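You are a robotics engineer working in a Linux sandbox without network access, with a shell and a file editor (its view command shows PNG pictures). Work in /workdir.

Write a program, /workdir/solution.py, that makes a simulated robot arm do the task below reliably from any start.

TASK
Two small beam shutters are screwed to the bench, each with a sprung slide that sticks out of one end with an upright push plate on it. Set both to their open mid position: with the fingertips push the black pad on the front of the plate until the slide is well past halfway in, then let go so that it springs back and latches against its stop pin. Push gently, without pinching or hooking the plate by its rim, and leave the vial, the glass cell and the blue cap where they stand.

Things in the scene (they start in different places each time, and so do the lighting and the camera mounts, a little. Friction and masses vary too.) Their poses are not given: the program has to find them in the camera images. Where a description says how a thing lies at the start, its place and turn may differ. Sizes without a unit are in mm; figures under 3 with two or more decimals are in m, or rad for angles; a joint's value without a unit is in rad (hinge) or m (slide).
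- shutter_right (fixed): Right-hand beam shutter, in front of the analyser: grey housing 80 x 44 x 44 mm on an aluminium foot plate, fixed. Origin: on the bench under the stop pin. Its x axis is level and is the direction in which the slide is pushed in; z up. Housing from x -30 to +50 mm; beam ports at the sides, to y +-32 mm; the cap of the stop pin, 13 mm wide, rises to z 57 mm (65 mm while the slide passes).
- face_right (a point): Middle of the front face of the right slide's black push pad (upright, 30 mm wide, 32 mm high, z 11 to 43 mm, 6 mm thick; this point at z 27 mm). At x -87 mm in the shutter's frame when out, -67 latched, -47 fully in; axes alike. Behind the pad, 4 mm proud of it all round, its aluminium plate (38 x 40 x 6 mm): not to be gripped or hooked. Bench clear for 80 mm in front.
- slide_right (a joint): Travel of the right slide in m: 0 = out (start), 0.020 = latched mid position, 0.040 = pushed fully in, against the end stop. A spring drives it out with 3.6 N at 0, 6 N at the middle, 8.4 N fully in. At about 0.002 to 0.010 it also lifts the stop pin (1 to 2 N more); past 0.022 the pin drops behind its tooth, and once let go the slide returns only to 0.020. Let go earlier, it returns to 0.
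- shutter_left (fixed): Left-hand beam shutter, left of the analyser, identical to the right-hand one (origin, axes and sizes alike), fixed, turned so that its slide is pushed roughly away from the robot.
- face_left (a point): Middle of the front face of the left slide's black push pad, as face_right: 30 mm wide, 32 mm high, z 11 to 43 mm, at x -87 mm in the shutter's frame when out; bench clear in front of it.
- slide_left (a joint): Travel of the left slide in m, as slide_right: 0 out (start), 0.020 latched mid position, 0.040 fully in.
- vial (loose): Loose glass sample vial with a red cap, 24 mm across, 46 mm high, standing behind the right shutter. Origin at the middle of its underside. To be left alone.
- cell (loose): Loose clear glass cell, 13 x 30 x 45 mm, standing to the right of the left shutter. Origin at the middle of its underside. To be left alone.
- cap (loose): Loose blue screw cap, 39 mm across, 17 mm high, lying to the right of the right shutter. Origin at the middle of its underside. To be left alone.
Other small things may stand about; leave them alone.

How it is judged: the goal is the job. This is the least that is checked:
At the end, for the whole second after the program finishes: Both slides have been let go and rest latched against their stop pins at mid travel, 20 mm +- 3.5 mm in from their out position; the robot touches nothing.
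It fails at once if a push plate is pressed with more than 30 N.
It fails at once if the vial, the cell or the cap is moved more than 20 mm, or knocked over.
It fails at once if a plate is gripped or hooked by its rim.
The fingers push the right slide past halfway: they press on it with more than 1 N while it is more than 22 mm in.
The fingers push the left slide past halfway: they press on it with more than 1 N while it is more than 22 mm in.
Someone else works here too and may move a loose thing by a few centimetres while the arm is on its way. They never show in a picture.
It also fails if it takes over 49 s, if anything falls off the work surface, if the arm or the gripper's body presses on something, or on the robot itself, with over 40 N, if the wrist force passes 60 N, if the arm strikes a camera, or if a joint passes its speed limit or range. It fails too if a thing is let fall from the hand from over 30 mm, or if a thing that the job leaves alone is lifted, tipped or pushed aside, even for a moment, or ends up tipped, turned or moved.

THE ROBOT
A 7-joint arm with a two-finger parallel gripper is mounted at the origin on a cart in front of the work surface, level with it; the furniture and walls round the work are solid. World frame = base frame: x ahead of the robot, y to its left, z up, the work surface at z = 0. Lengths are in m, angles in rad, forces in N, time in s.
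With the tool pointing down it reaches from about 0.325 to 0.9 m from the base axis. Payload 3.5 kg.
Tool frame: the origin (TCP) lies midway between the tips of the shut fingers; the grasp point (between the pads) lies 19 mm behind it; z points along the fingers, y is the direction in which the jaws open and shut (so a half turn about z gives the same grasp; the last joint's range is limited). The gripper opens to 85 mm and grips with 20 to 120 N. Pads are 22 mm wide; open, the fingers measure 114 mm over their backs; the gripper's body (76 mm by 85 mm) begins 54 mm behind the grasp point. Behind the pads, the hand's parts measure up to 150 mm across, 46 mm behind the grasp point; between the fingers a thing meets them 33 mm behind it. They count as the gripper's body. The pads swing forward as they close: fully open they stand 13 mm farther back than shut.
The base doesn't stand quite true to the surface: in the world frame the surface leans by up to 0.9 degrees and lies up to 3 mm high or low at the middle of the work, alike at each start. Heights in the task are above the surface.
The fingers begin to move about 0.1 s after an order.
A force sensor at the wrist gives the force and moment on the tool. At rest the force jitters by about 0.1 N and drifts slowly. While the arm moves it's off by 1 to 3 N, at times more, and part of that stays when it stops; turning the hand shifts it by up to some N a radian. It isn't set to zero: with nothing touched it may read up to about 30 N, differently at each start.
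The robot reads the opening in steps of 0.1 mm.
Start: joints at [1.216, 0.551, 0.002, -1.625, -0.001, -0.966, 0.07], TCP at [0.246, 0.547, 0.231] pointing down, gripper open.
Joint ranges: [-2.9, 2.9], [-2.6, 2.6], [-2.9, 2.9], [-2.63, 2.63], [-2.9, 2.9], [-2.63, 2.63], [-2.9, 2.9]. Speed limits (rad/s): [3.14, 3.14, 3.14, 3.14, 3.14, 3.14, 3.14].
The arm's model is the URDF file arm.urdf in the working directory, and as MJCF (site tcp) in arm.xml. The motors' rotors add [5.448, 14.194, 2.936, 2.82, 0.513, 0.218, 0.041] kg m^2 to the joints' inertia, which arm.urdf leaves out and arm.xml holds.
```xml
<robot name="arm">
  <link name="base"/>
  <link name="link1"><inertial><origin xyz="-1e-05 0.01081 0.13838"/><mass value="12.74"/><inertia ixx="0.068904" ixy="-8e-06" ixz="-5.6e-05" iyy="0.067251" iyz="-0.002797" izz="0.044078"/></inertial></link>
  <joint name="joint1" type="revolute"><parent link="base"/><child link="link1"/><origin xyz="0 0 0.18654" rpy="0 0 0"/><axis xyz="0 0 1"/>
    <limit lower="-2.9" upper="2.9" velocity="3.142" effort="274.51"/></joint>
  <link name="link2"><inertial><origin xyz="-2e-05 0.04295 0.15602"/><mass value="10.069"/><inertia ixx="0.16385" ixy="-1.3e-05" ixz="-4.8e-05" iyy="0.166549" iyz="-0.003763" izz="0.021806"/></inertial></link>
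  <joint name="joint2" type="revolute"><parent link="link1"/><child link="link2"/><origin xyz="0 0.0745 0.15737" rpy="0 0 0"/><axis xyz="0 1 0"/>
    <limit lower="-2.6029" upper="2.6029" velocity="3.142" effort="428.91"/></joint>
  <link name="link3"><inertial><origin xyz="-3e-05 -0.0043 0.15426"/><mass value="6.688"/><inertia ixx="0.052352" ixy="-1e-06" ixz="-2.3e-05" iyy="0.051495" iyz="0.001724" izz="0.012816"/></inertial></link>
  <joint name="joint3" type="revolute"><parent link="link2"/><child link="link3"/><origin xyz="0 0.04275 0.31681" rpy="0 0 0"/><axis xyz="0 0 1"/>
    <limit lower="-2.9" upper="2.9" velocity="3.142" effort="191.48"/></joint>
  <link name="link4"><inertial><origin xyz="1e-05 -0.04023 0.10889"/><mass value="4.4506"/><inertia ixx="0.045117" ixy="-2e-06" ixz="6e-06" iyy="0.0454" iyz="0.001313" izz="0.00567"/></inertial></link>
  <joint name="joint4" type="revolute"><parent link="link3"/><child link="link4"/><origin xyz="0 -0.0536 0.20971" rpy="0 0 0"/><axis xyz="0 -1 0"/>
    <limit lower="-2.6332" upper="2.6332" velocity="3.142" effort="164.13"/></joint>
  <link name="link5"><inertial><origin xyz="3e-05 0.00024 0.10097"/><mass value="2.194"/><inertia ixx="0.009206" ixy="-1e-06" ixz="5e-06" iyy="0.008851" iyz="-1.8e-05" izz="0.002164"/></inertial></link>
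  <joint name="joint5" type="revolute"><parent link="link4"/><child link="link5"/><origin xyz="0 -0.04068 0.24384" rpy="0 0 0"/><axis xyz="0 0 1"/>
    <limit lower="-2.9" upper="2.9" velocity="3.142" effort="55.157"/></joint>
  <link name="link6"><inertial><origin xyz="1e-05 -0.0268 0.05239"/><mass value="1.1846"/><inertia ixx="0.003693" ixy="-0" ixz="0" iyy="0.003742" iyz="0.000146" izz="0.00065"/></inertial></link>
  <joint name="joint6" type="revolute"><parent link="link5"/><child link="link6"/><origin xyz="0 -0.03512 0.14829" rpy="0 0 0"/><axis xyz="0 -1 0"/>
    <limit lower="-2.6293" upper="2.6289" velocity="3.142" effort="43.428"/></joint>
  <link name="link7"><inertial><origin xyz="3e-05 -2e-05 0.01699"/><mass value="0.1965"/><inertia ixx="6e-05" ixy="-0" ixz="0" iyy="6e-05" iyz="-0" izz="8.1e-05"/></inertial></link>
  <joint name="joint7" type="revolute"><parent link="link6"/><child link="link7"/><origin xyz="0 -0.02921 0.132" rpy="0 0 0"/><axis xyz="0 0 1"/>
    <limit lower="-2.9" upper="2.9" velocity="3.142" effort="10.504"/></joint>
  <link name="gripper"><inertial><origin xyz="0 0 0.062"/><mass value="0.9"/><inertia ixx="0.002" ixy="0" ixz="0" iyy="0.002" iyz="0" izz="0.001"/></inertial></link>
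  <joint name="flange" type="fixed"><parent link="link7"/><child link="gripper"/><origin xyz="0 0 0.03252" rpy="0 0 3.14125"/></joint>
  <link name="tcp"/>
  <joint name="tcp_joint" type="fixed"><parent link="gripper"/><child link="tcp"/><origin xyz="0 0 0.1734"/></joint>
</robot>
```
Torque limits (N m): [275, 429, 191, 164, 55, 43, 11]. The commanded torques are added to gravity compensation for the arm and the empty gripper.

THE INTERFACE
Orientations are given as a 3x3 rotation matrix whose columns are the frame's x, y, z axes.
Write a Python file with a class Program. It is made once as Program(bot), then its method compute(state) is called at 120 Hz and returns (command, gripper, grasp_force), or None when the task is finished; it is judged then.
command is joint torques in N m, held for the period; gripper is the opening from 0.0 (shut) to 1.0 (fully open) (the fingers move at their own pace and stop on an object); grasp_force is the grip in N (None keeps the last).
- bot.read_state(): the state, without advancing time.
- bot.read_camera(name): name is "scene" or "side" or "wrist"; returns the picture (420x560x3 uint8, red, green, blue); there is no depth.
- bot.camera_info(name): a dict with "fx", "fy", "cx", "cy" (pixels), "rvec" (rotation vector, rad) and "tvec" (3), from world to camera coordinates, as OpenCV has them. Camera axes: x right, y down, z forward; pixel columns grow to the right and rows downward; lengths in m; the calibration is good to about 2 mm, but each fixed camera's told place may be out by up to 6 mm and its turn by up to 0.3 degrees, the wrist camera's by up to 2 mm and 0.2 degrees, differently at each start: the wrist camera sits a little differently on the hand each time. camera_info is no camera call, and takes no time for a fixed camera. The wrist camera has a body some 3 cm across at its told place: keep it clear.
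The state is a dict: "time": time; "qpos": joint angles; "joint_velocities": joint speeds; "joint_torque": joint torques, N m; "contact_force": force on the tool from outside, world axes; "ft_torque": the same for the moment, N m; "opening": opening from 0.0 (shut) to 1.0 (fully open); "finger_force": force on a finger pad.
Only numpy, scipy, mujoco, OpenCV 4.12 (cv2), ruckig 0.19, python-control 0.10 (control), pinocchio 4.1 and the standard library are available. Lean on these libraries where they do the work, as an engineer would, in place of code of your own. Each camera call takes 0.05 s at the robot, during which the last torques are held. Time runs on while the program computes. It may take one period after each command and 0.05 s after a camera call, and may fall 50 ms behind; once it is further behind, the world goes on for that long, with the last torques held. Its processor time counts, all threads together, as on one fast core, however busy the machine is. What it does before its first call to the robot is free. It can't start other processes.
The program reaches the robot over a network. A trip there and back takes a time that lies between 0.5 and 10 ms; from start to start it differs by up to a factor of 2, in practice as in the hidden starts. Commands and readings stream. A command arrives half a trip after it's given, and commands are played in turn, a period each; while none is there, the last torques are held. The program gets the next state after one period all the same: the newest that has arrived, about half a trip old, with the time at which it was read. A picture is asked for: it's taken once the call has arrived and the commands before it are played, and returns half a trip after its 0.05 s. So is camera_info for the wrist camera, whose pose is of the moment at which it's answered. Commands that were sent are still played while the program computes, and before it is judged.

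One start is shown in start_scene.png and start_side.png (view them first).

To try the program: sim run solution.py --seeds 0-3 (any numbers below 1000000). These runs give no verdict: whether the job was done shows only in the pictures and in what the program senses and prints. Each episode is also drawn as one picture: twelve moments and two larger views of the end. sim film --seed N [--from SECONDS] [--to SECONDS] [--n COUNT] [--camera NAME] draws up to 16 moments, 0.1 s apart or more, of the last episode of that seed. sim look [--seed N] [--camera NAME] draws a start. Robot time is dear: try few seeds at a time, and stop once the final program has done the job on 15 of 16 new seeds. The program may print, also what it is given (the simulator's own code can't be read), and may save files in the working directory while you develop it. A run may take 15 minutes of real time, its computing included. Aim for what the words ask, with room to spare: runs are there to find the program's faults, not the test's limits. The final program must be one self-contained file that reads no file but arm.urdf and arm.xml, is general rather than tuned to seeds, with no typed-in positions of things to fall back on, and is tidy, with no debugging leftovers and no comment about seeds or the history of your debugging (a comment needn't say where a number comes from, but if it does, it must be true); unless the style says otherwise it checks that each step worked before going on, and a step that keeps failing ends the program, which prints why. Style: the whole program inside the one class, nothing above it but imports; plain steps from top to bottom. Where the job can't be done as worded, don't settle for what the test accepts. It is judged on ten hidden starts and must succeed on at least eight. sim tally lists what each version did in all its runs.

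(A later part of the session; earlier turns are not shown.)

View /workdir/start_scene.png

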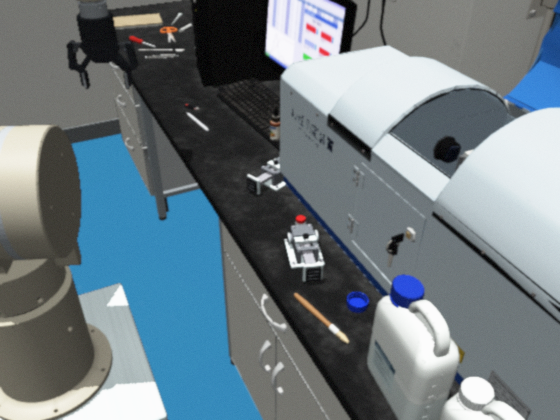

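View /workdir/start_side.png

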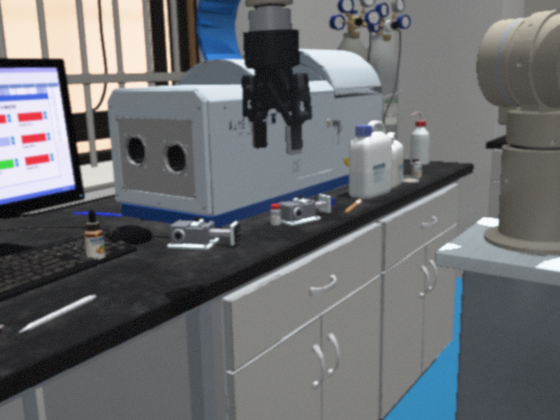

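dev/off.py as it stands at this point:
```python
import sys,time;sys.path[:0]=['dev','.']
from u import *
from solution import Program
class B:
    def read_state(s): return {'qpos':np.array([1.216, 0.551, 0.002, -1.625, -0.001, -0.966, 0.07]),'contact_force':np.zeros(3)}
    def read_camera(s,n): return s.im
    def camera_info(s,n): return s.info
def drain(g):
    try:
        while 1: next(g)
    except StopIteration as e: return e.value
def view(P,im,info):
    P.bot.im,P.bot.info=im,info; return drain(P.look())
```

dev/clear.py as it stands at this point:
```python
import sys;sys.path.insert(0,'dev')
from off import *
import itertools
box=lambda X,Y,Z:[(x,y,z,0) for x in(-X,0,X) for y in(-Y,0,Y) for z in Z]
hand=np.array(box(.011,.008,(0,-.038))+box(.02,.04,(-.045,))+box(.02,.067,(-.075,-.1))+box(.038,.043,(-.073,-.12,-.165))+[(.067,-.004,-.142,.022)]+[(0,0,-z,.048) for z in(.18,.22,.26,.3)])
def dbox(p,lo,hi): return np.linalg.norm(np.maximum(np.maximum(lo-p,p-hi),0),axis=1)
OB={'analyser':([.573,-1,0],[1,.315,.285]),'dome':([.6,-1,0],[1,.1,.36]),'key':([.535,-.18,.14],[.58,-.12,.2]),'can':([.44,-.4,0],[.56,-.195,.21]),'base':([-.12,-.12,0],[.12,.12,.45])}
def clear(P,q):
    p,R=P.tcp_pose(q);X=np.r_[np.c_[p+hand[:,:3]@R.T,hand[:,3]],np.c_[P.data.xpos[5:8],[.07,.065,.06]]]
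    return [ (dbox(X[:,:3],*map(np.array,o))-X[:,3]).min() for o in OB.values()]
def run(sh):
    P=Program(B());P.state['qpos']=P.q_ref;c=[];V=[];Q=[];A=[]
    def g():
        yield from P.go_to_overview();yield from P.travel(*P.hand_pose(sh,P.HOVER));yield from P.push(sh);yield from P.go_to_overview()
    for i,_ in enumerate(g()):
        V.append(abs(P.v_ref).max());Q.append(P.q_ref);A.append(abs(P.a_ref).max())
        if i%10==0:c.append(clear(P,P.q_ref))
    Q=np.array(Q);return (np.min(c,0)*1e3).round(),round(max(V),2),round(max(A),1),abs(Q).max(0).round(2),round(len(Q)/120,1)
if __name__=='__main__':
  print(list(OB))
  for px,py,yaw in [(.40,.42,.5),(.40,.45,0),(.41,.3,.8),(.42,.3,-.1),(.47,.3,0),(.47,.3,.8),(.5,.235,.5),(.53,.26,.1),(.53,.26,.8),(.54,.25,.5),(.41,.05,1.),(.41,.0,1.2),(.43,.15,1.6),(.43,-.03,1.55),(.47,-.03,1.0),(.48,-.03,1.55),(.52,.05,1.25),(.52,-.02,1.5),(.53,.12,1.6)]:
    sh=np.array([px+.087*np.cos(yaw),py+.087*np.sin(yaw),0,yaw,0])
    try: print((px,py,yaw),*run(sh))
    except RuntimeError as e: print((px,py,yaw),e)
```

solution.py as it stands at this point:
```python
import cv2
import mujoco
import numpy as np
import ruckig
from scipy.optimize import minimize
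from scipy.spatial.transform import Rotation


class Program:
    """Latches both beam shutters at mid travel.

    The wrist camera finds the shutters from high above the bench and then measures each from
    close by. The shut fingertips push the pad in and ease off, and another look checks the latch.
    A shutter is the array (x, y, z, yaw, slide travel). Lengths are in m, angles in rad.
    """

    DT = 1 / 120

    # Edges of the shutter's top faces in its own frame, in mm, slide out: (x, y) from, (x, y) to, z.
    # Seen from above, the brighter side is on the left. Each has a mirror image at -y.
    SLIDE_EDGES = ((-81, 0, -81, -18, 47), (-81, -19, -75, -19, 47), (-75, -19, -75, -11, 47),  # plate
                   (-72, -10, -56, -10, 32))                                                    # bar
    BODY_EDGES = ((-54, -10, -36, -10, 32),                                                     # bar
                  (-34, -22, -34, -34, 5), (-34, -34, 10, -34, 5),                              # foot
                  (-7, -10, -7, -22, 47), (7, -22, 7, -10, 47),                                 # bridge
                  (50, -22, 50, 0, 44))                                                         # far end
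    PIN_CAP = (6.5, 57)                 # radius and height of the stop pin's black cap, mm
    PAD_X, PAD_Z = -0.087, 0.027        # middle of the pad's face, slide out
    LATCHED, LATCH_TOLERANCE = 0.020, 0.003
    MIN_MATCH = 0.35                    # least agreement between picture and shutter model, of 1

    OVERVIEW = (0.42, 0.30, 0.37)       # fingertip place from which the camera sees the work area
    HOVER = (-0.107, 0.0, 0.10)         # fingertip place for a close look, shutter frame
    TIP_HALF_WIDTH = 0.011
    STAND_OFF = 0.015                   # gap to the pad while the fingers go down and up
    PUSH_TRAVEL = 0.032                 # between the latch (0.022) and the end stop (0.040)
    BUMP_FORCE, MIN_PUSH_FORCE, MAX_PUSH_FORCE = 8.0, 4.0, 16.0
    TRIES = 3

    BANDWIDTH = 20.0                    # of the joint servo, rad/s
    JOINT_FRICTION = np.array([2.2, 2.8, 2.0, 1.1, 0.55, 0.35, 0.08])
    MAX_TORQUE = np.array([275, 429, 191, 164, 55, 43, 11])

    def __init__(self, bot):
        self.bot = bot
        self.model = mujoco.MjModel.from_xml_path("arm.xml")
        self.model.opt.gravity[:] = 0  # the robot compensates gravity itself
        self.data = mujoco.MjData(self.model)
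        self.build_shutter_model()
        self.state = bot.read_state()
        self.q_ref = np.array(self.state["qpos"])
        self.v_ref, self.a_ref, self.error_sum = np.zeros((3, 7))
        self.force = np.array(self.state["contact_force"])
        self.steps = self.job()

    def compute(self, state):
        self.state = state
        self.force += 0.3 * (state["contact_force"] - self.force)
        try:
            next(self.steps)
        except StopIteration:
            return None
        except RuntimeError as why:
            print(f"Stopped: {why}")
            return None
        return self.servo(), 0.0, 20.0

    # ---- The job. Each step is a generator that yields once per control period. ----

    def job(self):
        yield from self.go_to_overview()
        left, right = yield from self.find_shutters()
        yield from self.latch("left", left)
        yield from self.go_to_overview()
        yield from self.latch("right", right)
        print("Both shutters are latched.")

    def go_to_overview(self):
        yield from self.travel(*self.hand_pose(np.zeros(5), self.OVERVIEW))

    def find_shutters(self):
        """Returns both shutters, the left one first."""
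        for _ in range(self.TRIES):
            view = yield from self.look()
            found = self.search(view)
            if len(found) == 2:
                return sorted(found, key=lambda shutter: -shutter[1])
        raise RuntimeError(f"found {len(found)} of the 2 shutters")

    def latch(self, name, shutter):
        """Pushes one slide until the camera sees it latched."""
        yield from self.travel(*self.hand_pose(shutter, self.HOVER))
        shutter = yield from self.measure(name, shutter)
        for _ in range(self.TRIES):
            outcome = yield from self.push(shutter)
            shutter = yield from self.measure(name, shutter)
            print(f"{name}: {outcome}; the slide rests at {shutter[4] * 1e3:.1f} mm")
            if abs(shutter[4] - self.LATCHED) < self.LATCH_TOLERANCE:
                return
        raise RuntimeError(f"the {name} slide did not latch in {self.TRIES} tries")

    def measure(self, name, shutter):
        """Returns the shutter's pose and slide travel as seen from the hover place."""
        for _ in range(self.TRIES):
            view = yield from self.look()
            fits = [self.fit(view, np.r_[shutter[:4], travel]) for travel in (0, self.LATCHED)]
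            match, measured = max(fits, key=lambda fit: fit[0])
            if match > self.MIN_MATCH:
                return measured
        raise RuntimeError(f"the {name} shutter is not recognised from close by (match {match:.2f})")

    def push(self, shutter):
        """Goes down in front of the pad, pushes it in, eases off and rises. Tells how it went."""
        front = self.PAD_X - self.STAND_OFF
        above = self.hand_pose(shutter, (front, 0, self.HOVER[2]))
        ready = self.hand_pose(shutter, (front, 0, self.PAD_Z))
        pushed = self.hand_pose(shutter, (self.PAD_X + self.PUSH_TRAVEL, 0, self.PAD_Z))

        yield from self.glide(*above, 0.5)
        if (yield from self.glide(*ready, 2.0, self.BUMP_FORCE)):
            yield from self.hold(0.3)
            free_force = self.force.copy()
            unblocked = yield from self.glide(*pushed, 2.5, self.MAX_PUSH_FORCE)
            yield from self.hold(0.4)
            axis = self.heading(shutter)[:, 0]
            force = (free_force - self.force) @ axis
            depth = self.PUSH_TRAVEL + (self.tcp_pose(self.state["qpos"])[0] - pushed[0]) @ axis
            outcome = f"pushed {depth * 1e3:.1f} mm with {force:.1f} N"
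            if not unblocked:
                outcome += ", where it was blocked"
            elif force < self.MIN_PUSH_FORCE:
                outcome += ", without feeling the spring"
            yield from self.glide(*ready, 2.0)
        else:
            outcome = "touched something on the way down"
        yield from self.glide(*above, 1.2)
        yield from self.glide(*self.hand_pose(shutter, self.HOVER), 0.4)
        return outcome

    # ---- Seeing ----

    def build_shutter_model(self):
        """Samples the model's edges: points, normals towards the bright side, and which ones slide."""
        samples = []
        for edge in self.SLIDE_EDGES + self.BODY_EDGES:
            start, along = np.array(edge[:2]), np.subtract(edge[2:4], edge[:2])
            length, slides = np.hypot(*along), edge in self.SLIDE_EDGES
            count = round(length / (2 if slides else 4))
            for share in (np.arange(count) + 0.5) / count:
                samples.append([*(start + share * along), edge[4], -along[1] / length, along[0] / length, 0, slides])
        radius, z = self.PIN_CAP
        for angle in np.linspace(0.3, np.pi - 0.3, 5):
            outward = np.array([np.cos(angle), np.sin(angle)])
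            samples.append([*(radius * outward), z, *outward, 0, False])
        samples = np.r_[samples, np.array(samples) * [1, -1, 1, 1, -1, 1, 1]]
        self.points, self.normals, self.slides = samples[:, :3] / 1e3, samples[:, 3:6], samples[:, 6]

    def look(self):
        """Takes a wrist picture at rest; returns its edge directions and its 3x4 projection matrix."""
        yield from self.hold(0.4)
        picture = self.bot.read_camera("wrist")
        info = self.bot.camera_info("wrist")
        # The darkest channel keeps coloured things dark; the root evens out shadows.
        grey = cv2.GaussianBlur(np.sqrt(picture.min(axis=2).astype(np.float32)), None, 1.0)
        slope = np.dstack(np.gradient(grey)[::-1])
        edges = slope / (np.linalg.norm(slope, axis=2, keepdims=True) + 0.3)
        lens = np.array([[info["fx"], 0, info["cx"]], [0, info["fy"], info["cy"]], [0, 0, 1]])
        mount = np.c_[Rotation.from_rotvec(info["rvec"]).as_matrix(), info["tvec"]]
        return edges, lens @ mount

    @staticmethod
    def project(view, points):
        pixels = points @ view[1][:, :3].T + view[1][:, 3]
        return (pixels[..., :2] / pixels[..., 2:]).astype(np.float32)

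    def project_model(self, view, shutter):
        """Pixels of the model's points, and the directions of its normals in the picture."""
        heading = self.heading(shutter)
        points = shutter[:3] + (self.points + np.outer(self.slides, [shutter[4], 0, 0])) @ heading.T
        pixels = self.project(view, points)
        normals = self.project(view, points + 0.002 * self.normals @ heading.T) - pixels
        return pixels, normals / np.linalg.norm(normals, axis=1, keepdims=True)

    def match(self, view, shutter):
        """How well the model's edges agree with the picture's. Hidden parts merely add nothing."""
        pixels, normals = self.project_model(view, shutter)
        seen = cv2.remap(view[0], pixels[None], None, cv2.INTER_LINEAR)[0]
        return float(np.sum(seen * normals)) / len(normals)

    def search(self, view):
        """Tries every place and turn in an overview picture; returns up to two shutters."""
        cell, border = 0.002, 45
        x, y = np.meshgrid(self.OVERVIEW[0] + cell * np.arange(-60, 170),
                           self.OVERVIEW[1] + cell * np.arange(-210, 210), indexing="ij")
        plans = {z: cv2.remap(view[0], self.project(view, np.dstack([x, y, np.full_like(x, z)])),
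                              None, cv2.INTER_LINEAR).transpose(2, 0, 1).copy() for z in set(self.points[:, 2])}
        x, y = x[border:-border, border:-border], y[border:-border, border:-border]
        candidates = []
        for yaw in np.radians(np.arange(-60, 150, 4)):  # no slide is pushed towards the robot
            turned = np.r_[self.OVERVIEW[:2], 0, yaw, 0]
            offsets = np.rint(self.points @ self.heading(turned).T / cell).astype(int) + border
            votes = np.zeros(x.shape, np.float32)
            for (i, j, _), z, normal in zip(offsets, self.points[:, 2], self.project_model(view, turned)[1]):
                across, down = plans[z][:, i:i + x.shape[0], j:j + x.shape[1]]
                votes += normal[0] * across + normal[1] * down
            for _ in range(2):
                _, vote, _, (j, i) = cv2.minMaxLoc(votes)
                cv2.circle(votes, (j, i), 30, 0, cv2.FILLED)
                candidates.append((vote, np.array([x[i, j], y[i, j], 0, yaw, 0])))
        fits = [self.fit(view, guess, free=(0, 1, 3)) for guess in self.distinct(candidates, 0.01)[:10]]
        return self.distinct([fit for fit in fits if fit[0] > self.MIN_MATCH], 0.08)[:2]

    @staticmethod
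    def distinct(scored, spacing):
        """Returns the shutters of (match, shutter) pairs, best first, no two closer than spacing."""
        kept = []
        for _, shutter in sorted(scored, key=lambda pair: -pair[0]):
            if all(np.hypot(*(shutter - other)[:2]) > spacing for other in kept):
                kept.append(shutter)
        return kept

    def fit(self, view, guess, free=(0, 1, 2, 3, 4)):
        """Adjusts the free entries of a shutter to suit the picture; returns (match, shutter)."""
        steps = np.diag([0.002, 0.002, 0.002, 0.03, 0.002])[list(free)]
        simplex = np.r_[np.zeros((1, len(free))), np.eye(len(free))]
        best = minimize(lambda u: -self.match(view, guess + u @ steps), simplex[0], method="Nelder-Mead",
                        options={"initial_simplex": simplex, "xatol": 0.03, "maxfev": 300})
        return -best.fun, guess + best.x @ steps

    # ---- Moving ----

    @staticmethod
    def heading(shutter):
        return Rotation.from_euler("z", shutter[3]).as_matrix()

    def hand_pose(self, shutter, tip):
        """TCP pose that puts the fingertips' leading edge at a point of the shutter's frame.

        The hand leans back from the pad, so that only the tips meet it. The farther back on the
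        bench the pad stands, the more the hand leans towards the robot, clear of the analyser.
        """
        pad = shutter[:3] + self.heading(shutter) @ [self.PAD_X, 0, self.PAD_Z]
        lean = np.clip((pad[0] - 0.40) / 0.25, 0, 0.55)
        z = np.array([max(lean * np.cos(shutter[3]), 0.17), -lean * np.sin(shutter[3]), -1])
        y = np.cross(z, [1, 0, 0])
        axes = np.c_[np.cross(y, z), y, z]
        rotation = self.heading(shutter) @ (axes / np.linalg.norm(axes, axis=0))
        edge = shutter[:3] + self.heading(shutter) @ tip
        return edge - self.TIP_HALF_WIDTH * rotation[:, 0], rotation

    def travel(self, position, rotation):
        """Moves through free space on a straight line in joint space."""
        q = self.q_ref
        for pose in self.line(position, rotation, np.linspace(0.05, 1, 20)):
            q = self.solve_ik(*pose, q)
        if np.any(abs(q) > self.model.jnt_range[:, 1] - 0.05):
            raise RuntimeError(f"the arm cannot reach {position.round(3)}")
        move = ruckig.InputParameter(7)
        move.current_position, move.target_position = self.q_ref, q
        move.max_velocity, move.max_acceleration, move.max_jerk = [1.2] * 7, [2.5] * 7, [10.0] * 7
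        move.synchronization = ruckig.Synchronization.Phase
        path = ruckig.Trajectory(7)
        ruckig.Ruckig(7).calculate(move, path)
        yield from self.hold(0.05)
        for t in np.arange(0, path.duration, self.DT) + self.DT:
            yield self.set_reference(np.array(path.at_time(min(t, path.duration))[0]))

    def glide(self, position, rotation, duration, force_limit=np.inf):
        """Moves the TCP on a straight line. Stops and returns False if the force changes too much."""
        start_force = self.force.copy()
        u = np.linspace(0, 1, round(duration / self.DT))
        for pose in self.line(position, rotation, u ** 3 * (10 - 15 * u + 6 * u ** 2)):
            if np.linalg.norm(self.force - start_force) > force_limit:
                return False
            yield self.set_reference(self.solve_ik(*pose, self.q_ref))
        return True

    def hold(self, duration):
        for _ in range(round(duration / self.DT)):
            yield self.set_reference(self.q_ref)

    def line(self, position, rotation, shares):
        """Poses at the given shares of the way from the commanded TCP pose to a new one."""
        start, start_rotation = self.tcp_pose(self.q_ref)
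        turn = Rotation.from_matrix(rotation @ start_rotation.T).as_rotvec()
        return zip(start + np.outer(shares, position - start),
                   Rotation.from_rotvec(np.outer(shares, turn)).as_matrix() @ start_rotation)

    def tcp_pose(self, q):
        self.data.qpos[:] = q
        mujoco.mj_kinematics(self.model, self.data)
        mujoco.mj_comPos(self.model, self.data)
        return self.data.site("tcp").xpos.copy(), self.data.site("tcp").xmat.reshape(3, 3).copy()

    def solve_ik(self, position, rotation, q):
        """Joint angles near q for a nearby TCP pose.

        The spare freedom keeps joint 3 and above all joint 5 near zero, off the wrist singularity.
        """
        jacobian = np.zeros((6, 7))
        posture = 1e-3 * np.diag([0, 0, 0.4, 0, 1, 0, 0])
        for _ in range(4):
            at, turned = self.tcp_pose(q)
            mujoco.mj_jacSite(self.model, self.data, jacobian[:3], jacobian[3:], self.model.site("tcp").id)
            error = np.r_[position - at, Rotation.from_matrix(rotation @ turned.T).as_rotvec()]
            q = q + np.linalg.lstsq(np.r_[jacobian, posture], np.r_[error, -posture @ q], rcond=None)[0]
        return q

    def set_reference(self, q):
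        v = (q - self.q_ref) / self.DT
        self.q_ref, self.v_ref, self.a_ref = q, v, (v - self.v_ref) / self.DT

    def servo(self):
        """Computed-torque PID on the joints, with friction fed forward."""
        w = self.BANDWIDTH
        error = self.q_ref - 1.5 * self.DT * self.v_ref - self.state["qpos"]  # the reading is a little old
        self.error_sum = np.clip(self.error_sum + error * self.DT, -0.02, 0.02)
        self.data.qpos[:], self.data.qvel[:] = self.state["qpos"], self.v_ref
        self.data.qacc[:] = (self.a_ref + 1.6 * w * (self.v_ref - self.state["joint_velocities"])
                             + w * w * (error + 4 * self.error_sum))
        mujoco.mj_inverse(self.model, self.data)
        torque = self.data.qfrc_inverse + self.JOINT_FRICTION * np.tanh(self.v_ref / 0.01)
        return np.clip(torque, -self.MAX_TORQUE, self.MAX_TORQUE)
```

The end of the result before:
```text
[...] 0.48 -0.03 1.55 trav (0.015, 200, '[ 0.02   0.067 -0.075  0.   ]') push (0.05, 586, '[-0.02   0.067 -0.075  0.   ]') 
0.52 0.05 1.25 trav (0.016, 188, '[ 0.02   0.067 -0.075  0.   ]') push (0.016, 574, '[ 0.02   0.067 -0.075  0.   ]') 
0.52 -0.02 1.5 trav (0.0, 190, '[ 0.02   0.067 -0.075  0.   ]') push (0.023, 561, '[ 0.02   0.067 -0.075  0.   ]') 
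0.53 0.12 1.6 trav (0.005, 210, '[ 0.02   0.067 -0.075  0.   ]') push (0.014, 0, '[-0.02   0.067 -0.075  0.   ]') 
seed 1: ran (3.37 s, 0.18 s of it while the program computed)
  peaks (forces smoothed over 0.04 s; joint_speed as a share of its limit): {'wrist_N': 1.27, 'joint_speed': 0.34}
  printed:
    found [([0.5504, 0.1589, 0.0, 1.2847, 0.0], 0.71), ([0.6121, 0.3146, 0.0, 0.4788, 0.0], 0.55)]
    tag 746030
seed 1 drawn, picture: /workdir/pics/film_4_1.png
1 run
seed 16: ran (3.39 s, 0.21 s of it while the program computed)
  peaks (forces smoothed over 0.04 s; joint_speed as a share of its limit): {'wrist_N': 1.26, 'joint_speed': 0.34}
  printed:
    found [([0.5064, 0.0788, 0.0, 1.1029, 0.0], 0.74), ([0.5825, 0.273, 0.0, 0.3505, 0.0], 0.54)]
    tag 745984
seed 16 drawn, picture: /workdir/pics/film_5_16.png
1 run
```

```bash
cd /workdir; python - <<'E'
import sys;sys.path.insert(0,'dev')
from off import *
P=Program(B());o=[]
for t in(746030,745984):
    pics,log,_=pickle.load(open(f'dev/out_{t}.pkl','rb'));im=cv2.resize(pics[0][1],None,fx=3,fy=3,interpolation=cv2.INTER_CUBIC)
    v=view(P,*pics[0][1:3]);of=P.fit
    def fit(v,g,free):
        r=of(v,g,free);print(r);return r
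    P.fit=fit;f=P.search(v);P.fit=of
    for s in f:
        for p in P.project_model(v,s)[0]: cv2.circle(im,tuple(((p+.5)*3).astype(int).tolist()),1,(255,0,0),-1)
    o.append(im[:780])
save('/tmp/a.png',np.vstack(o))
E
```

View /tmp/a.png

```text
(np.float64(0.7056938430010262), array([0.5504, 0.1589, 0.    , 1.2847, 0.    ]))
(np.float64(0.5480772115416446), array([0.6121, 0.3146, 0.    , 0.4788, 0.    ]))
(np.float64(0.24687716920497055), array([ 0.5896,  0.155 ,  0.    , -0.3042,  0.    ]))
(np.float64(0.5480636984615003), array([0.6121, 0.3147, 0.    , 0.4792, 0.    ]))
(np.float64(0.25413501868813726), array([ 0.598 ,  0.1821,  0.    , -0.3184,  0.    ]))
(np.float64(0.22945190688311043), array([ 0.6057,  0.14  ,  0.    , -0.2083,  0.    ]))
(np.float64(0.22462280726028702), array([0.5366, 0.1773, 0.    , 1.5769, 0.    ]))
(np.float64(0.22184320223533502), array([0.5284, 0.1781, 0.    , 1.6969, 0.    ]))
(np.float64(0.5480735908120365), array([0.612 , 0.3147, 0.    , 0.4802, 0.    ]))
(np.float64(0.19973688610529494), array([ 0.6386,  0.1443,  0.    , -0.0115,  0.    ]))
(np.float64(0.7396456185033766), array([0.5064, 0.0788, 0.    , 1.1029, 0.    ]))
(np.float64(0.5444831201585673), array([0.5825, 0.2729, 0.    , 0.3478, 0.    ]))
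(np.float64(0.2503485275527178), array([ 0.5404,  0.0644,  0.    , -0.4867,  0.    ]))
(np.float64(0.2604683051675053), array([ 0.5559,  0.0483,  0.    , -0.3894,  0.    ]))
(np.float64(0.5448040719759666), array([0.5825, 0.273 , 0.    , 0.3505, 0.    ]))
(np.float64(0.23929786682128906), array([0.4862, 0.1027, 0.    , 1.5311, 0.    ]))
(np.float64(0.24124423528121688), array([ 0.578 ,  0.091 ,  0.    , -0.3494,  0.    ]))
(np.float64(0.24053184056686142), array([0.4702, 0.1422, 0.    , 2.6309, 0.    ]))
(np.float64(0.22334498066013142), array([0.5646, 0.2057, 0.    , 1.0776, 0.    ]))
(np.float64(0.252398119134418), array([0.4561, 0.1077, 0.    , 2.4892, 0.    ]))
```

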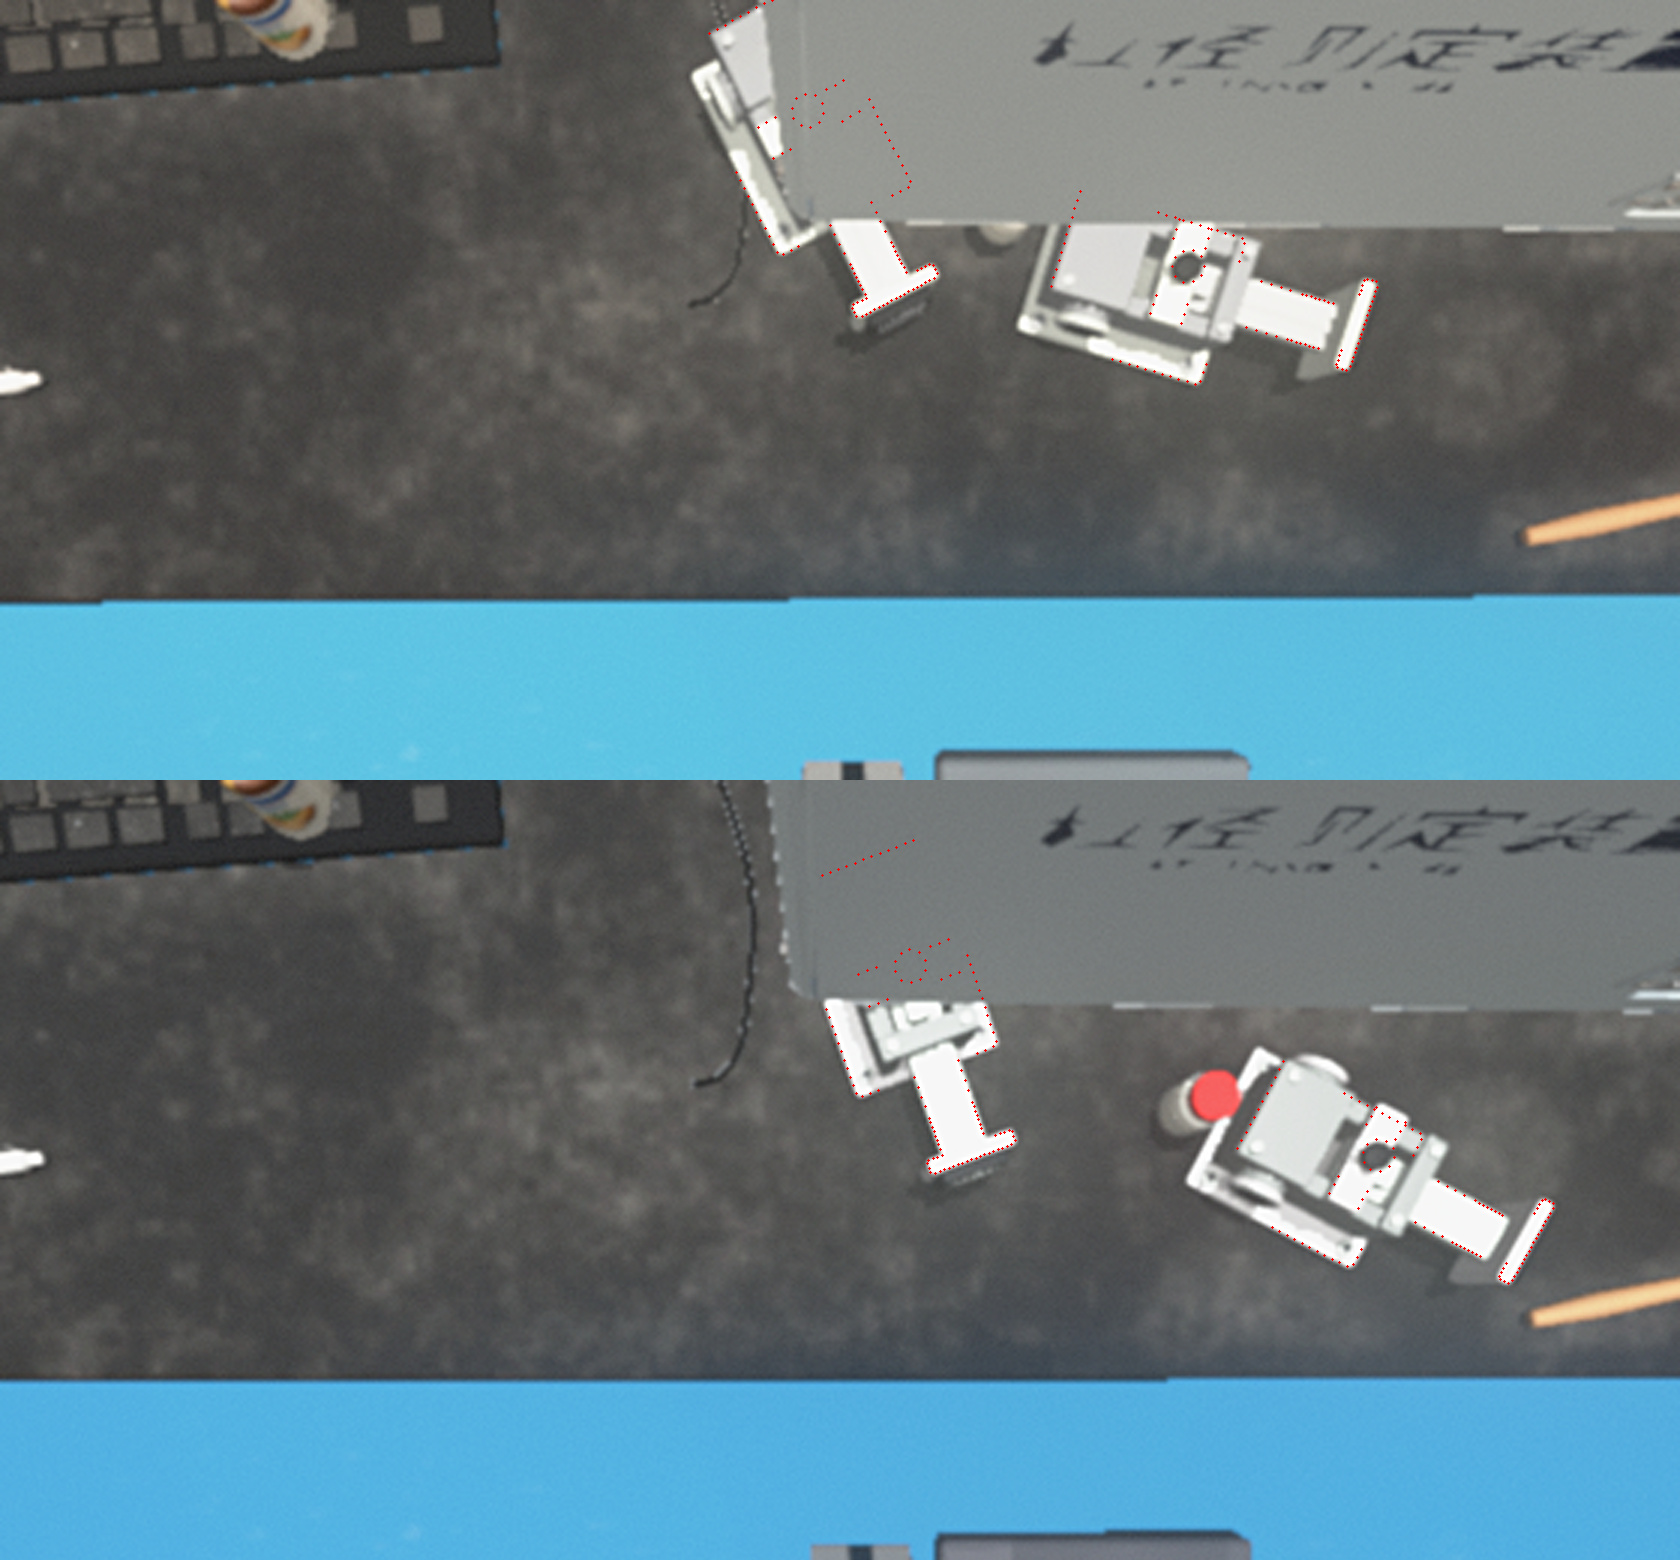

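```bash
cd /workdir; cat > solution.py <<'E'
import cv2
import mujoco
import numpy as np
import ruckig
from scipy.interpolate import CubicSpline
from scipy.optimize import minimize
from scipy.spatial.transform import Rotation


class Program:
    """Latches both beam shutters at mid travel.

    The wrist camera finds the shutters from high above the bench, then measures each from close
    by. The shut fingertips push the pad in and ease off, and another look checks the latch.
    A shutter is the array (x, y, z, yaw). Units are m, rad, N and s unless noted.
    """

    DT = 1 / 120
    TRIES = 2

    # Edges of the shutter's top faces in its own frame, in mm, slide out: (x, y) from, (x, y) to, z.
    # Seen from above, the brighter side is on the left. Each has a mirror image across the x axis.
    SLIDE_EDGES = ((-81, 0, -81, -18, 47), (-81, -19, -75, -19, 47), (-75, -19, -75, -11, 47),  # plate
                   (-72, -10, -56, -10, 32))                                                    # bar
    BODY_EDGES = ((-54, -10, -36, -10, 32),                                                     # bar
                  (-34, -22, -34, -34, 5), (-34, -34, 10, -34, 5),                              # foot
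                  (-7, -10, -7, -22, 47), (7, -22, 7, -10, 47),                                 # bridge
                  (50, -22, 50, 0, 44))                                                         # far end
    PIN_CAP = (6.5, 57)               # radius and height of the stop pin's black cap, mm
    MIN_MATCH = 0.35                  # least agreement between picture and model; 1 is perfect

    PAD_X, PAD_Z = -0.087, 0.027      # middle of the pad's face, slide out
    LATCHED, LATCH_TOLERANCE = 0.020, 0.003
    PUSH_TRAVEL = 0.031               # midway between the latch (0.022) and the end stop (0.040)
    STAND_OFF = 0.018                 # gap to the pad while the fingers go down and up
    HOVER_HEIGHT = 0.10               # of the fingertips, for a close look
    OVERVIEW = (0.42, 0.30, 0.37)     # fingertip place from which the camera sees the work area
    TIP_HALF_WIDTH = 0.011

    TRAVEL_SPEED, NEAR_SPEED, PUSH_SPEED = 0.3, 0.06, 0.02
    BUMP_FORCE, MIN_PUSH_FORCE, MAX_FORCE = 8.0, 4.0, 16.0
    JOINT_SPEED = 1.2
    BANDWIDTH = 20.0                  # of the joint servo, rad/s
    JOINT_FRICTION = np.array([2.2, 2.8, 2.0, 1.1, 0.55, 0.35, 0.08])
    MAX_TORQUE = np.array([275, 429, 191, 164, 55, 43, 11])

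    def __init__(self, bot):
        self.bot = bot
        self.model = mujoco.MjModel.from_xml_path("arm.xml")
        self.model.opt.gravity[:] = 0  # the robot compensates gravity itself
        self.data = mujoco.MjData(self.model)
        self.points, self.normals, self.on_slide = self.sample_edges()
        self.state = bot.read_state()
        self.force = np.array(self.state["contact_force"])
        self.q_ref = np.array(self.state["qpos"])
        self.v_ref, self.a_ref, self.error_sum = np.zeros((3, 7))
        self.steps = self.job()

    def compute(self, state):
        self.state = state
        self.force += 0.3 * (state["contact_force"] - self.force)
        q = next(self.steps, None)
        if q is None:
            return None
        return self.servo(q), 0.0, 20.0

    # ---- The job. Each step is a generator that yields the wanted joint angles every period. ----

    def job(self):
        overview = self.hand_pose(np.zeros(4), self.OVERVIEW)
        try:
            yield from self.travel(overview)
            left, right = yield from self.find_shutters()
            yield from self.latch("left", left)
            yield from self.travel(overview)
            yield from self.latch("right", right)
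            print("Both shutters are latched.")
        except RuntimeError as why:
            print(f"Stopped: {why}.")
        yield from self.hold(0.2)

    def find_shutters(self):
        """Returns both shutters, the left one first."""
        for _ in range(self.TRIES):
            found = self.search((yield from self.look()))
            if len(found) == 2:
                return sorted(found, key=lambda shutter: -shutter[1])
        raise RuntimeError(f"found {len(found)} of the 2 shutters")

    def latch(self, name, shutter):
        """Pushes one slide until the camera sees it resting at the latch."""
        yield from self.travel(self.push_pose(shutter, -self.STAND_OFF, self.HOVER_HEIGHT))
        shutter = yield from self.measure_shutter(name, shutter)
        for _ in range(self.TRIES):
            outcome = yield from self.push(shutter)
            rest = yield from self.measure_slide(name, shutter)
            print(f"{name}: {outcome}; the slide rests at {rest * 1e3:.1f} mm.")
            if abs(rest - self.LATCHED) < self.LATCH_TOLERANCE:
                return
        raise RuntimeError(f"the {name} slide did not latch in {self.TRIES} tries")

    def measure_shutter(self, name, guess):
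        """Returns the shutter's pose as seen from close by."""
        for _ in range(self.TRIES):
            view = yield from self.look()
            nearby = [guess + [dx, dy, 0, 0] for dx in np.linspace(-0.01, 0.01, 11)
                      for dy in np.linspace(-0.01, 0.01, 11)]
            match, shutter = self.fit(view, max(nearby, key=lambda near: self.agreement(view, near).mean()))
            if match > self.MIN_MATCH and abs(shutter[2]) < 0.01:
                return shutter
        raise RuntimeError(f"the {name} shutter is not recognised from close by")

    def push(self, shutter):
        """Goes down in front of the pad, pushes it in, eases off and rises. Tells how it went."""
        above = self.push_pose(shutter, -self.STAND_OFF, self.HOVER_HEIGHT)
        ready = self.push_pose(shutter, -self.STAND_OFF, self.PAD_Z)
        pushed = self.push_pose(shutter, self.PUSH_TRAVEL, self.PAD_Z)
        axis = self.heading(shutter)[:, 0]

        yield from self.travel(above, self.NEAR_SPEED)
        if not (yield from self.move(ready, self.NEAR_SPEED, self.BUMP_FORCE)):
            yield from self.move(above, self.NEAR_SPEED)
            return "touched something on the way down"
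        yield from self.hold(0.3)
        free_force = self.force.copy()

        arrived = yield from self.move(pushed, self.PUSH_SPEED, self.MAX_FORCE)
        yield from self.hold(0.3)
        force = (free_force - self.force) @ axis
        depth = self.PUSH_TRAVEL + (self.tcp_pose(self.state["qpos"])[0] - pushed[0]) @ axis

        yield from self.move(ready, self.PUSH_SPEED)
        yield from self.travel(above, self.NEAR_SPEED)
        remark = " (blocked)" if not arrived else " (no spring felt)" if force < self.MIN_PUSH_FORCE else ""
        return f"pushed {depth * 1e3:.1f} mm with {force:.1f} N{remark}"

    def measure_slide(self, name, shutter):
        """Returns how far in the slide is seen to be."""
        travels = np.linspace(-0.003, 0.040, 173)
        for _ in range(self.TRIES):
            view = yield from self.look()
            matches = [self.agreement(view, shutter, travel)[self.on_slide].mean() for travel in travels]
            if max(matches) > self.MIN_MATCH:
                return travels[np.argmax(matches)]
        raise RuntimeError(f"the {name} slide cannot be seen")

    # ---- Seeing. A view is a picture's edge directions and its 3x4 projection matrix. ----

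    def sample_edges(self):
        """Points along the model's edges, their normals towards the bright side, and which slide."""
        samples = []
        for edge in self.SLIDE_EDGES + self.BODY_EDGES:
            start, along = np.array(edge[:2]), np.subtract(edge[2:4], edge[:2])
            length, on_slide = np.hypot(*along), edge in self.SLIDE_EDGES
            normal = np.array([-along[1], along[0], 0]) / length
            count = round(length / (2 if on_slide else 4))
            for share in (np.arange(count) + 0.5) / count:
                samples.append([*(start + share * along), edge[4], *normal, on_slide])
        radius, z = self.PIN_CAP
        for angle in np.linspace(0.3, np.pi - 0.3, 5):
            normal = np.array([np.cos(angle), np.sin(angle), 0])
            samples.append([*(radius * normal[:2]), z, *normal, False])
        samples = np.r_[samples, np.array(samples) * [1, -1, 1, 1, -1, 1, 1]]
        return samples[:, :3] / 1e3, samples[:, 3:6], samples[:, 6] > 0

    def look(self):
        """Lets the arm settle and returns the wrist camera's view."""
        yield from self.hold(0.4)
        picture = self.bot.read_camera("wrist")
        info = self.bot.camera_info("wrist")
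        # The darkest channel keeps coloured things dark; the root evens out shadows.
        grey = cv2.GaussianBlur(np.sqrt(picture.min(axis=2).astype(np.float32)), None, 1.0)
        slope = np.dstack(np.gradient(grey)[::-1])
        edges = slope / (np.linalg.norm(slope, axis=2, keepdims=True) + 0.3)
        lens = np.array([[info["fx"], 0, info["cx"]], [0, info["fy"], info["cy"]], [0, 0, 1]])
        mount = np.c_[Rotation.from_rotvec(info["rvec"]).as_matrix(), info["tvec"]]
        return edges, lens @ mount

    def search(self, view):
        """Tries every place and turn in the overview; returns up to two shutters."""
        cell, border = 0.002, 45
        x, y = np.meshgrid(self.OVERVIEW[0] + cell * np.arange(-60, 170),
                           self.OVERVIEW[1] + cell * np.arange(-210, 210), indexing="ij")
        plans = {}  # the picture's edge directions laid out on the bench, at each height of the model
        for z in set(self.points[:, 2]):
            pixels = self.project(view, np.dstack([x, y, np.full_like(x, z)]))
            plans[z] = cv2.split(cv2.remap(view[0], pixels, None, cv2.INTER_LINEAR))
        x, y = x[border:-border, border:-border], y[border:-border, border:-border]

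        candidates = []
        for yaw in np.radians(np.arange(-60, 150, 4)):  # no slide is pushed towards the robot
            turned = np.r_[self.OVERVIEW[:2], 0, yaw]
            offsets = np.rint(self.points @ self.heading(turned).T / cell).astype(int) + border
            votes = np.zeros(x.shape, np.float32)
            for (i, j, _), z, normal in zip(offsets, self.points[:, 2], self.project_model(view, turned)[1]):
                for plan, weight in zip(plans[z], normal):
                    votes += weight * plan[i:i + x.shape[0], j:j + x.shape[1]]
            for _ in range(2):
                _, vote, _, (j, i) = cv2.minMaxLoc(votes)
                candidates.append((vote, np.array([x[i, j], y[i, j], 0, yaw])))
                cv2.circle(votes, (j, i), 30, 0, cv2.FILLED)

        fits = [self.fit(view, guess, free=(0, 1, 3)) for guess in self.distinct(candidates, 0.01)[:10]]
        return self.distinct([fit for fit in fits if fit[0] > self.MIN_MATCH], 0.08)[:2]

    @staticmethod
    def distinct(scored, spacing):
        """The shutters of (score, shutter) pairs, best first, no two closer than the spacing."""
        kept = []
        for _, shutter in sorted(scored, key=lambda pair: -pair[0]):
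            if all(np.hypot(*(shutter - other)[:2]) > spacing for other in kept):
                kept.append(shutter)
        return kept

    def fit(self, view, guess, free=(0, 1, 2, 3)):
        """Adjusts the free entries of a shutter to suit the view; returns (match, shutter)."""
        steps = np.diag([0.002, 0.002, 0.002, 0.03])[list(free)]
        simplex = np.r_[np.zeros((1, len(free))), np.eye(len(free))]
        best = minimize(lambda u: -self.agreement(view, guess + u @ steps).mean(), simplex[0],
                        method="Nelder-Mead", options={"initial_simplex": simplex, "xatol": 0.03, "maxfev": 300})
        return -best.fun, guess + best.x @ steps

    def agreement(self, view, shutter, travel=0.0):
        """For each model point: near 1 on a matching edge of the picture, near 0 where it is hidden."""
        pixels, normals = self.project_model(view, shutter, travel)
        seen = cv2.remap(view[0], pixels[None], None, cv2.INTER_LINEAR)[0]
        return np.sum(seen * normals, axis=1, dtype=float)

    def project_model(self, view, shutter, travel=0.0):
        """Pixels of the model's points, and the directions of its normals in the picture."""
        heading = self.heading(shutter)
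        points = shutter[:3] + (self.points + np.outer(self.on_slide, [travel, 0, 0])) @ heading.T
        pixels = self.project(view, points)
        normals = self.project(view, points + 0.002 * self.normals @ heading.T) - pixels
        return pixels, normals / np.linalg.norm(normals, axis=1, keepdims=True)

    @staticmethod
    def project(view, points):
        pixels = points @ view[1][:, :3].T + view[1][:, 3]
        return (pixels[..., :2] / pixels[..., 2:]).astype(np.float32)

    # ---- Moving. A pose is the TCP's position and rotation matrix. ----

    @staticmethod
    def heading(shutter):
        return Rotation.from_euler("z", shutter[3]).as_matrix()

    def push_pose(self, shutter, travel, height):
        """Pose with the fingertips on the slide's line, a given travel past the pad's out position."""
        return self.hand_pose(shutter, (self.PAD_X + travel, 0, height))

    def hand_pose(self, shutter, tip):
        """Pose that puts the fingertips' leading edge at a point of the shutter's frame.

        The hand leans back from the pad, so that only the tips meet it. The farther back on the
        bench the pad stands, the more the hand leans towards the robot, clear of the analyser.
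        """
        heading = self.heading(shutter)
        pad = shutter[:3] + heading @ [self.PAD_X, 0, self.PAD_Z]
        lean = np.interp(pad[0], [0.40, 0.47, 0.54], [0.0, 0.3, 0.85])
        z = np.array([max(lean * np.cos(shutter[3]), 0.18), max(-lean * np.sin(shutter[3]), -0.6), -1])
        y = np.cross(z, [1, 0, 0])
        axes = np.c_[np.cross(y, z), y, z]
        rotation = heading @ (axes / np.linalg.norm(axes, axis=0))
        return shutter[:3] + heading @ tip - self.TIP_HALF_WIDTH * rotation[:, 0], rotation

    def travel(self, pose, speed=TRAVEL_SPEED):
        """A move that should touch nothing."""
        if not (yield from self.move(pose, speed, self.MAX_FORCE)):
            raise RuntimeError(f"the hand met something on its way to {pose[0].round(3)}")

    def move(self, pose, speed, force_limit=np.inf):
        """Moves the TCP on a straight line. Stops and returns False if the force changes too much."""
        yield from self.hold(0.05)
        path, length = self.plan_line(pose)
        fastest_joint = abs(path(path.x, 1)).max()
        rate = 1 / max(length / speed, fastest_joint / self.JOINT_SPEED, 0.05)
        limits = ruckig.InputParameter(1)
        limits.target_position = [1.0]
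        limits.max_velocity, limits.max_acceleration, limits.max_jerk = [rate], [3 * rate], [20 * rate]
        timing = ruckig.Trajectory(1)
        ruckig.Ruckig(1).calculate(limits, timing)

        start_force = self.force.copy()
        for t in np.arange(0, timing.duration, self.DT) + self.DT:
            if np.linalg.norm(self.force - start_force) > force_limit:
                self.v_ref = np.zeros(7)
                return False
            yield path(timing.at_time(min(t, timing.duration))[0][0])
        return True

    def hold(self, duration):
        for _ in range(round(duration / self.DT)):
            yield self.q_ref

    def plan_line(self, pose):
        """Joint angles along the straight line to a pose, as a spline over 0 to 1, and its length."""
        start, start_rotation = self.tcp_pose(self.q_ref)
        shift, turn = pose[0] - start, Rotation.from_matrix(pose[1] @ start_rotation.T).as_rotvec()
        shares = np.linspace(0, 1, 13)
        joints = [self.q_ref]
        for share in shares[1:]:
            rotation = Rotation.from_rotvec(share * turn).as_matrix() @ start_rotation
            joints.append(self.solve_ik(start + share * shift, rotation, joints[-1]))
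        if np.any(np.abs(joints) > self.model.jnt_range[:, 1] - 0.04):
            raise RuntimeError(f"the arm cannot reach {pose[0].round(3)}")
        return CubicSpline(shares, joints), np.linalg.norm(shift)

    def solve_ik(self, position, rotation, q):
        """Joint angles near q for a nearby pose.

        The spare freedom keeps joint 3 and above all joint 5 near zero, off the wrist singularity.
        """
        jacobian = np.zeros((6, 7))
        posture = 1e-3 * np.diag([0, 0, 0.4, 0, 1, 0, 0])
        for _ in range(5):
            at, turned = self.tcp_pose(q)
            mujoco.mj_jacSite(self.model, self.data, jacobian[:3], jacobian[3:], self.model.site("tcp").id)
            error = np.r_[position - at, Rotation.from_matrix(rotation @ turned.T).as_rotvec()]
            q = q + np.linalg.lstsq(np.r_[jacobian, posture], np.r_[error, -posture @ q], rcond=None)[0]
        return q

    def tcp_pose(self, q):
        self.data.qpos[:] = q
        mujoco.mj_kinematics(self.model, self.data)
        mujoco.mj_comPos(self.model, self.data)
        return self.data.site("tcp").xpos.copy(), self.data.site("tcp").xmat.reshape(3, 3).copy()

    def servo(self, q):
        """Torques that follow the wanted joint angles: computed-torque PID, friction fed forward."""
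        v = (q - self.q_ref) / self.DT
        self.q_ref, self.v_ref, self.a_ref = q, v, (v - self.v_ref) / self.DT
        error = q - 1.5 * self.DT * v - self.state["qpos"]  # the reading is a little old
        self.error_sum = np.clip(self.error_sum + error * self.DT, -0.02, 0.02)
        w = self.BANDWIDTH
        self.data.qpos[:], self.data.qvel[:] = self.state["qpos"], v
        self.data.qacc[:] = (self.a_ref + 1.6 * w * (v - self.state["joint_velocities"])
                             + w * w * (error + 4 * self.error_sum))
        mujoco.mj_inverse(self.model, self.data)
        torque = self.data.qfrc_inverse + self.JOINT_FRICTION * np.tanh(v / 0.01)
        return np.clip(torque, -self.MAX_TORQUE, self.MAX_TORQUE)
E
python - <<'E'
s=open('dev/clear.py').read()
s=s.replace("yield from P.go_to_overview();yield from P.travel(*P.hand_pose(sh,P.HOVER));yield from P.push(sh);yield from P.go_to_overview()","ov=P.hand_pose(np.zeros(4),P.OVERVIEW);yield from P.travel(ov);yield from P.travel(P.push_pose(sh,-P.STAND_OFF,P.HOVER_HEIGHT));yield from P.push(sh)\n        if sh[1]>.25: yield from P.travel(ov)")
s=s.replace("for i,_ in enumerate(g()):\n","for i,q in enumerate(g()):\n        P.state['qpos']=q;P.state['joint_velocities']=P.v_ref;P.servo(q)\n").replace("0,yaw,0])","0,yaw])").replace("(.54,.25,.5),","(.54,.25,.5),(.535,.2745,.48),(.526,.075,1.285),(.467,.001,1.1),(.5,-.03,1.1),(.5,.45,0),(.5,.42,.8),(.43,-.04,.95),")
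open('dev/clear.py','w').write(s)
s=open('dev/wrap.txt').read()
s=s.replace("round(s.match(v,x),2)","round(float(s.agreement(v,x).mean()),2)").replace("def measure(","def measure_shutter(").replace("super().measure(","super().measure_shutter(")
s=s.replace("    def compute","""    def fit(s,*a,**k):
        r=super().fit(*a,**k)
        if not k: print('close match %.2f'%r[0])
        return r
    def compute""")
open('dev/wrap.txt','w').write(s)
E
python dev/clear.py
```

```text
['analyser', 'dome', 'key', 'can', 'base']
(0.4, 0.42, 0.5) [132. 241. 437. 483. 212.] 0.73 2.2 [1.22 0.82 0.21 2.02 0.09 1.   0.81] 15.2
(0.4, 0.45, 0) [157. 243. 445. 489. 240.] 0.71 2.2 [1.22 0.88 0.24 1.86 0.09 1.   1.06] 15.3
(0.41, 0.3, 0.8) [ 98. 211. 351. 400. 154.] 1.01 3.0 [1.22 0.75 0.21 2.24 0.09 1.   0.81] 15.1
(0.42, 0.3, -0.1) [ 70. 206. 364. 425. 179.] 0.79 2.4 [1.22 0.81 0.25 2.12 0.09 1.   0.95] 15.1
(0.47, 0.3, 0) [ 37. 174. 357. 428. 183.] 0.91 2.7 [1.22 0.87 0.32 2.08 0.09 1.   0.84] 15.1
(0.47, 0.3, 0.8) [ 50. 181. 346. 413. 177.] 0.96 2.9 [1.22 0.87 0.33 2.1  0.09 1.   0.81] 15.1
(0.5, 0.235, 0.5) [ 40. 120. 284. 348. 139.] 1.15 3.6 [1.22 0.98 0.5  2.24 0.09 1.   0.81] 15.6
(0.53, 0.26, 0.1) [ 11. 121. 318. 383. 154.] 1.2 3.7 [1.24 1.2  0.62 2.19 0.09 1.   0.91] 15.7
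(0.53, 0.26, 0.8) [ 16. 130. 304. 377. 149.] 1.17 3.6 [1.25 1.18 0.63 2.21 0.1  1.   0.81] 16.0
(0.54, 0.25, 0.5) [  2. 116. 293. 364. 141.] 1.19 3.6 [1.26 1.25 0.65 2.22 0.1  1.   0.81] 16.1
(0.535, 0.2745, 0.48) [  7. 138. 318. 388. 157.] 1.19 3.6 [1.27 1.23 0.64 2.18 0.1  1.   0.81] 15.8
(0.526, 0.075, 1.285) [ 22.  49. 121. 179. 124.] 1.14 3.6 [1.22 0.91 0.54 2.41 0.1  1.   1.1 ] 14.7
(0.467, 0.001, 1.1) [ 53.  80.  69. 108. 156.] 1.2 3.6 [1.22 0.72 0.29 2.42 0.09 1.   1.12] 14.5
(0.5, -0.03, 1.1) [ 37.  64.  40.  87. 138.] 1.19 3.7 [1.22 0.81 0.48 2.47 0.1  1.   1.2 ] 14.7
(0.5, 0.45, 0) [ 97. 241. 442. 489. 237.] 0.86 2.7 [1.36 1.09 0.53 1.84 0.09 1.   1.16] 15.4
(0.5, 0.42, 0.8) [ 85. 231. 430. 482. 227.] 0.9 2.7 [1.31 1.08 0.53 1.9  0.09 1.   0.81] 15.3
(0.43, -0.04, 0.95) [ 80. 107.  75.  68. 161.] 1.2 3.4 [1.22 0.67 0.24 2.43 0.09 1.   1.1 ] 14.5
(0.41, 0.05, 1.0) [ 95. 122. 133. 147. 156.] 1.2 3.4 [1.22 0.65 0.28 2.46 0.09 1.   0.93] 14.3
(0.41, 0.0, 1.2) [ 94. 121.  96.  91. 169.] 1.2 3.2 [1.22 0.64 0.36 2.42 0.09 1.   1.29] 14.7
(0.43, 0.15, 1.6) [ 83. 110. 183. 222. 168.] 1.2 3.4 [1.22 0.66 0.3  2.36 0.09 1.   1.35] 14.6
(0.43, -0.03, 1.55) [ 86. 113.  56.  48. 181.] 1.2 3.0 [1.22 0.64 0.42 2.38 0.09 1.   1.75] 15.2
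(0.47, -0.03, 1.0) [ 49.  76.  56.  84. 158.] 1.2 3.6 [1.22 0.72 0.3  2.41 0.09 1.   1.07] 14.5
(0.48, -0.03, 1.55) [ 55.  82.  33.  49. 161.] 1.2 3.5 [1.22 0.69 0.48 2.45 0.1  1.   1.76] 15.1
(0.52, 0.05, 1.25) [ 27.  54. 100. 158. 123.] 1.15 3.6 [1.22 0.91 0.55 2.44 0.1  1.   1.13] 14.8
(0.52, -0.02, 1.5) [ 32.  59.  28.  65. 144.] 1.22 3.5 [1.22 0.78 0.49 2.49 0.1  1.   1.69] 15.2
(0.53, 0.12, 1.6) [ 20.  47. 147. 192. 137.] 1.18 3.6 [1.22 0.82 0.48 2.41 0.1  1.   1.44] 14.9
```

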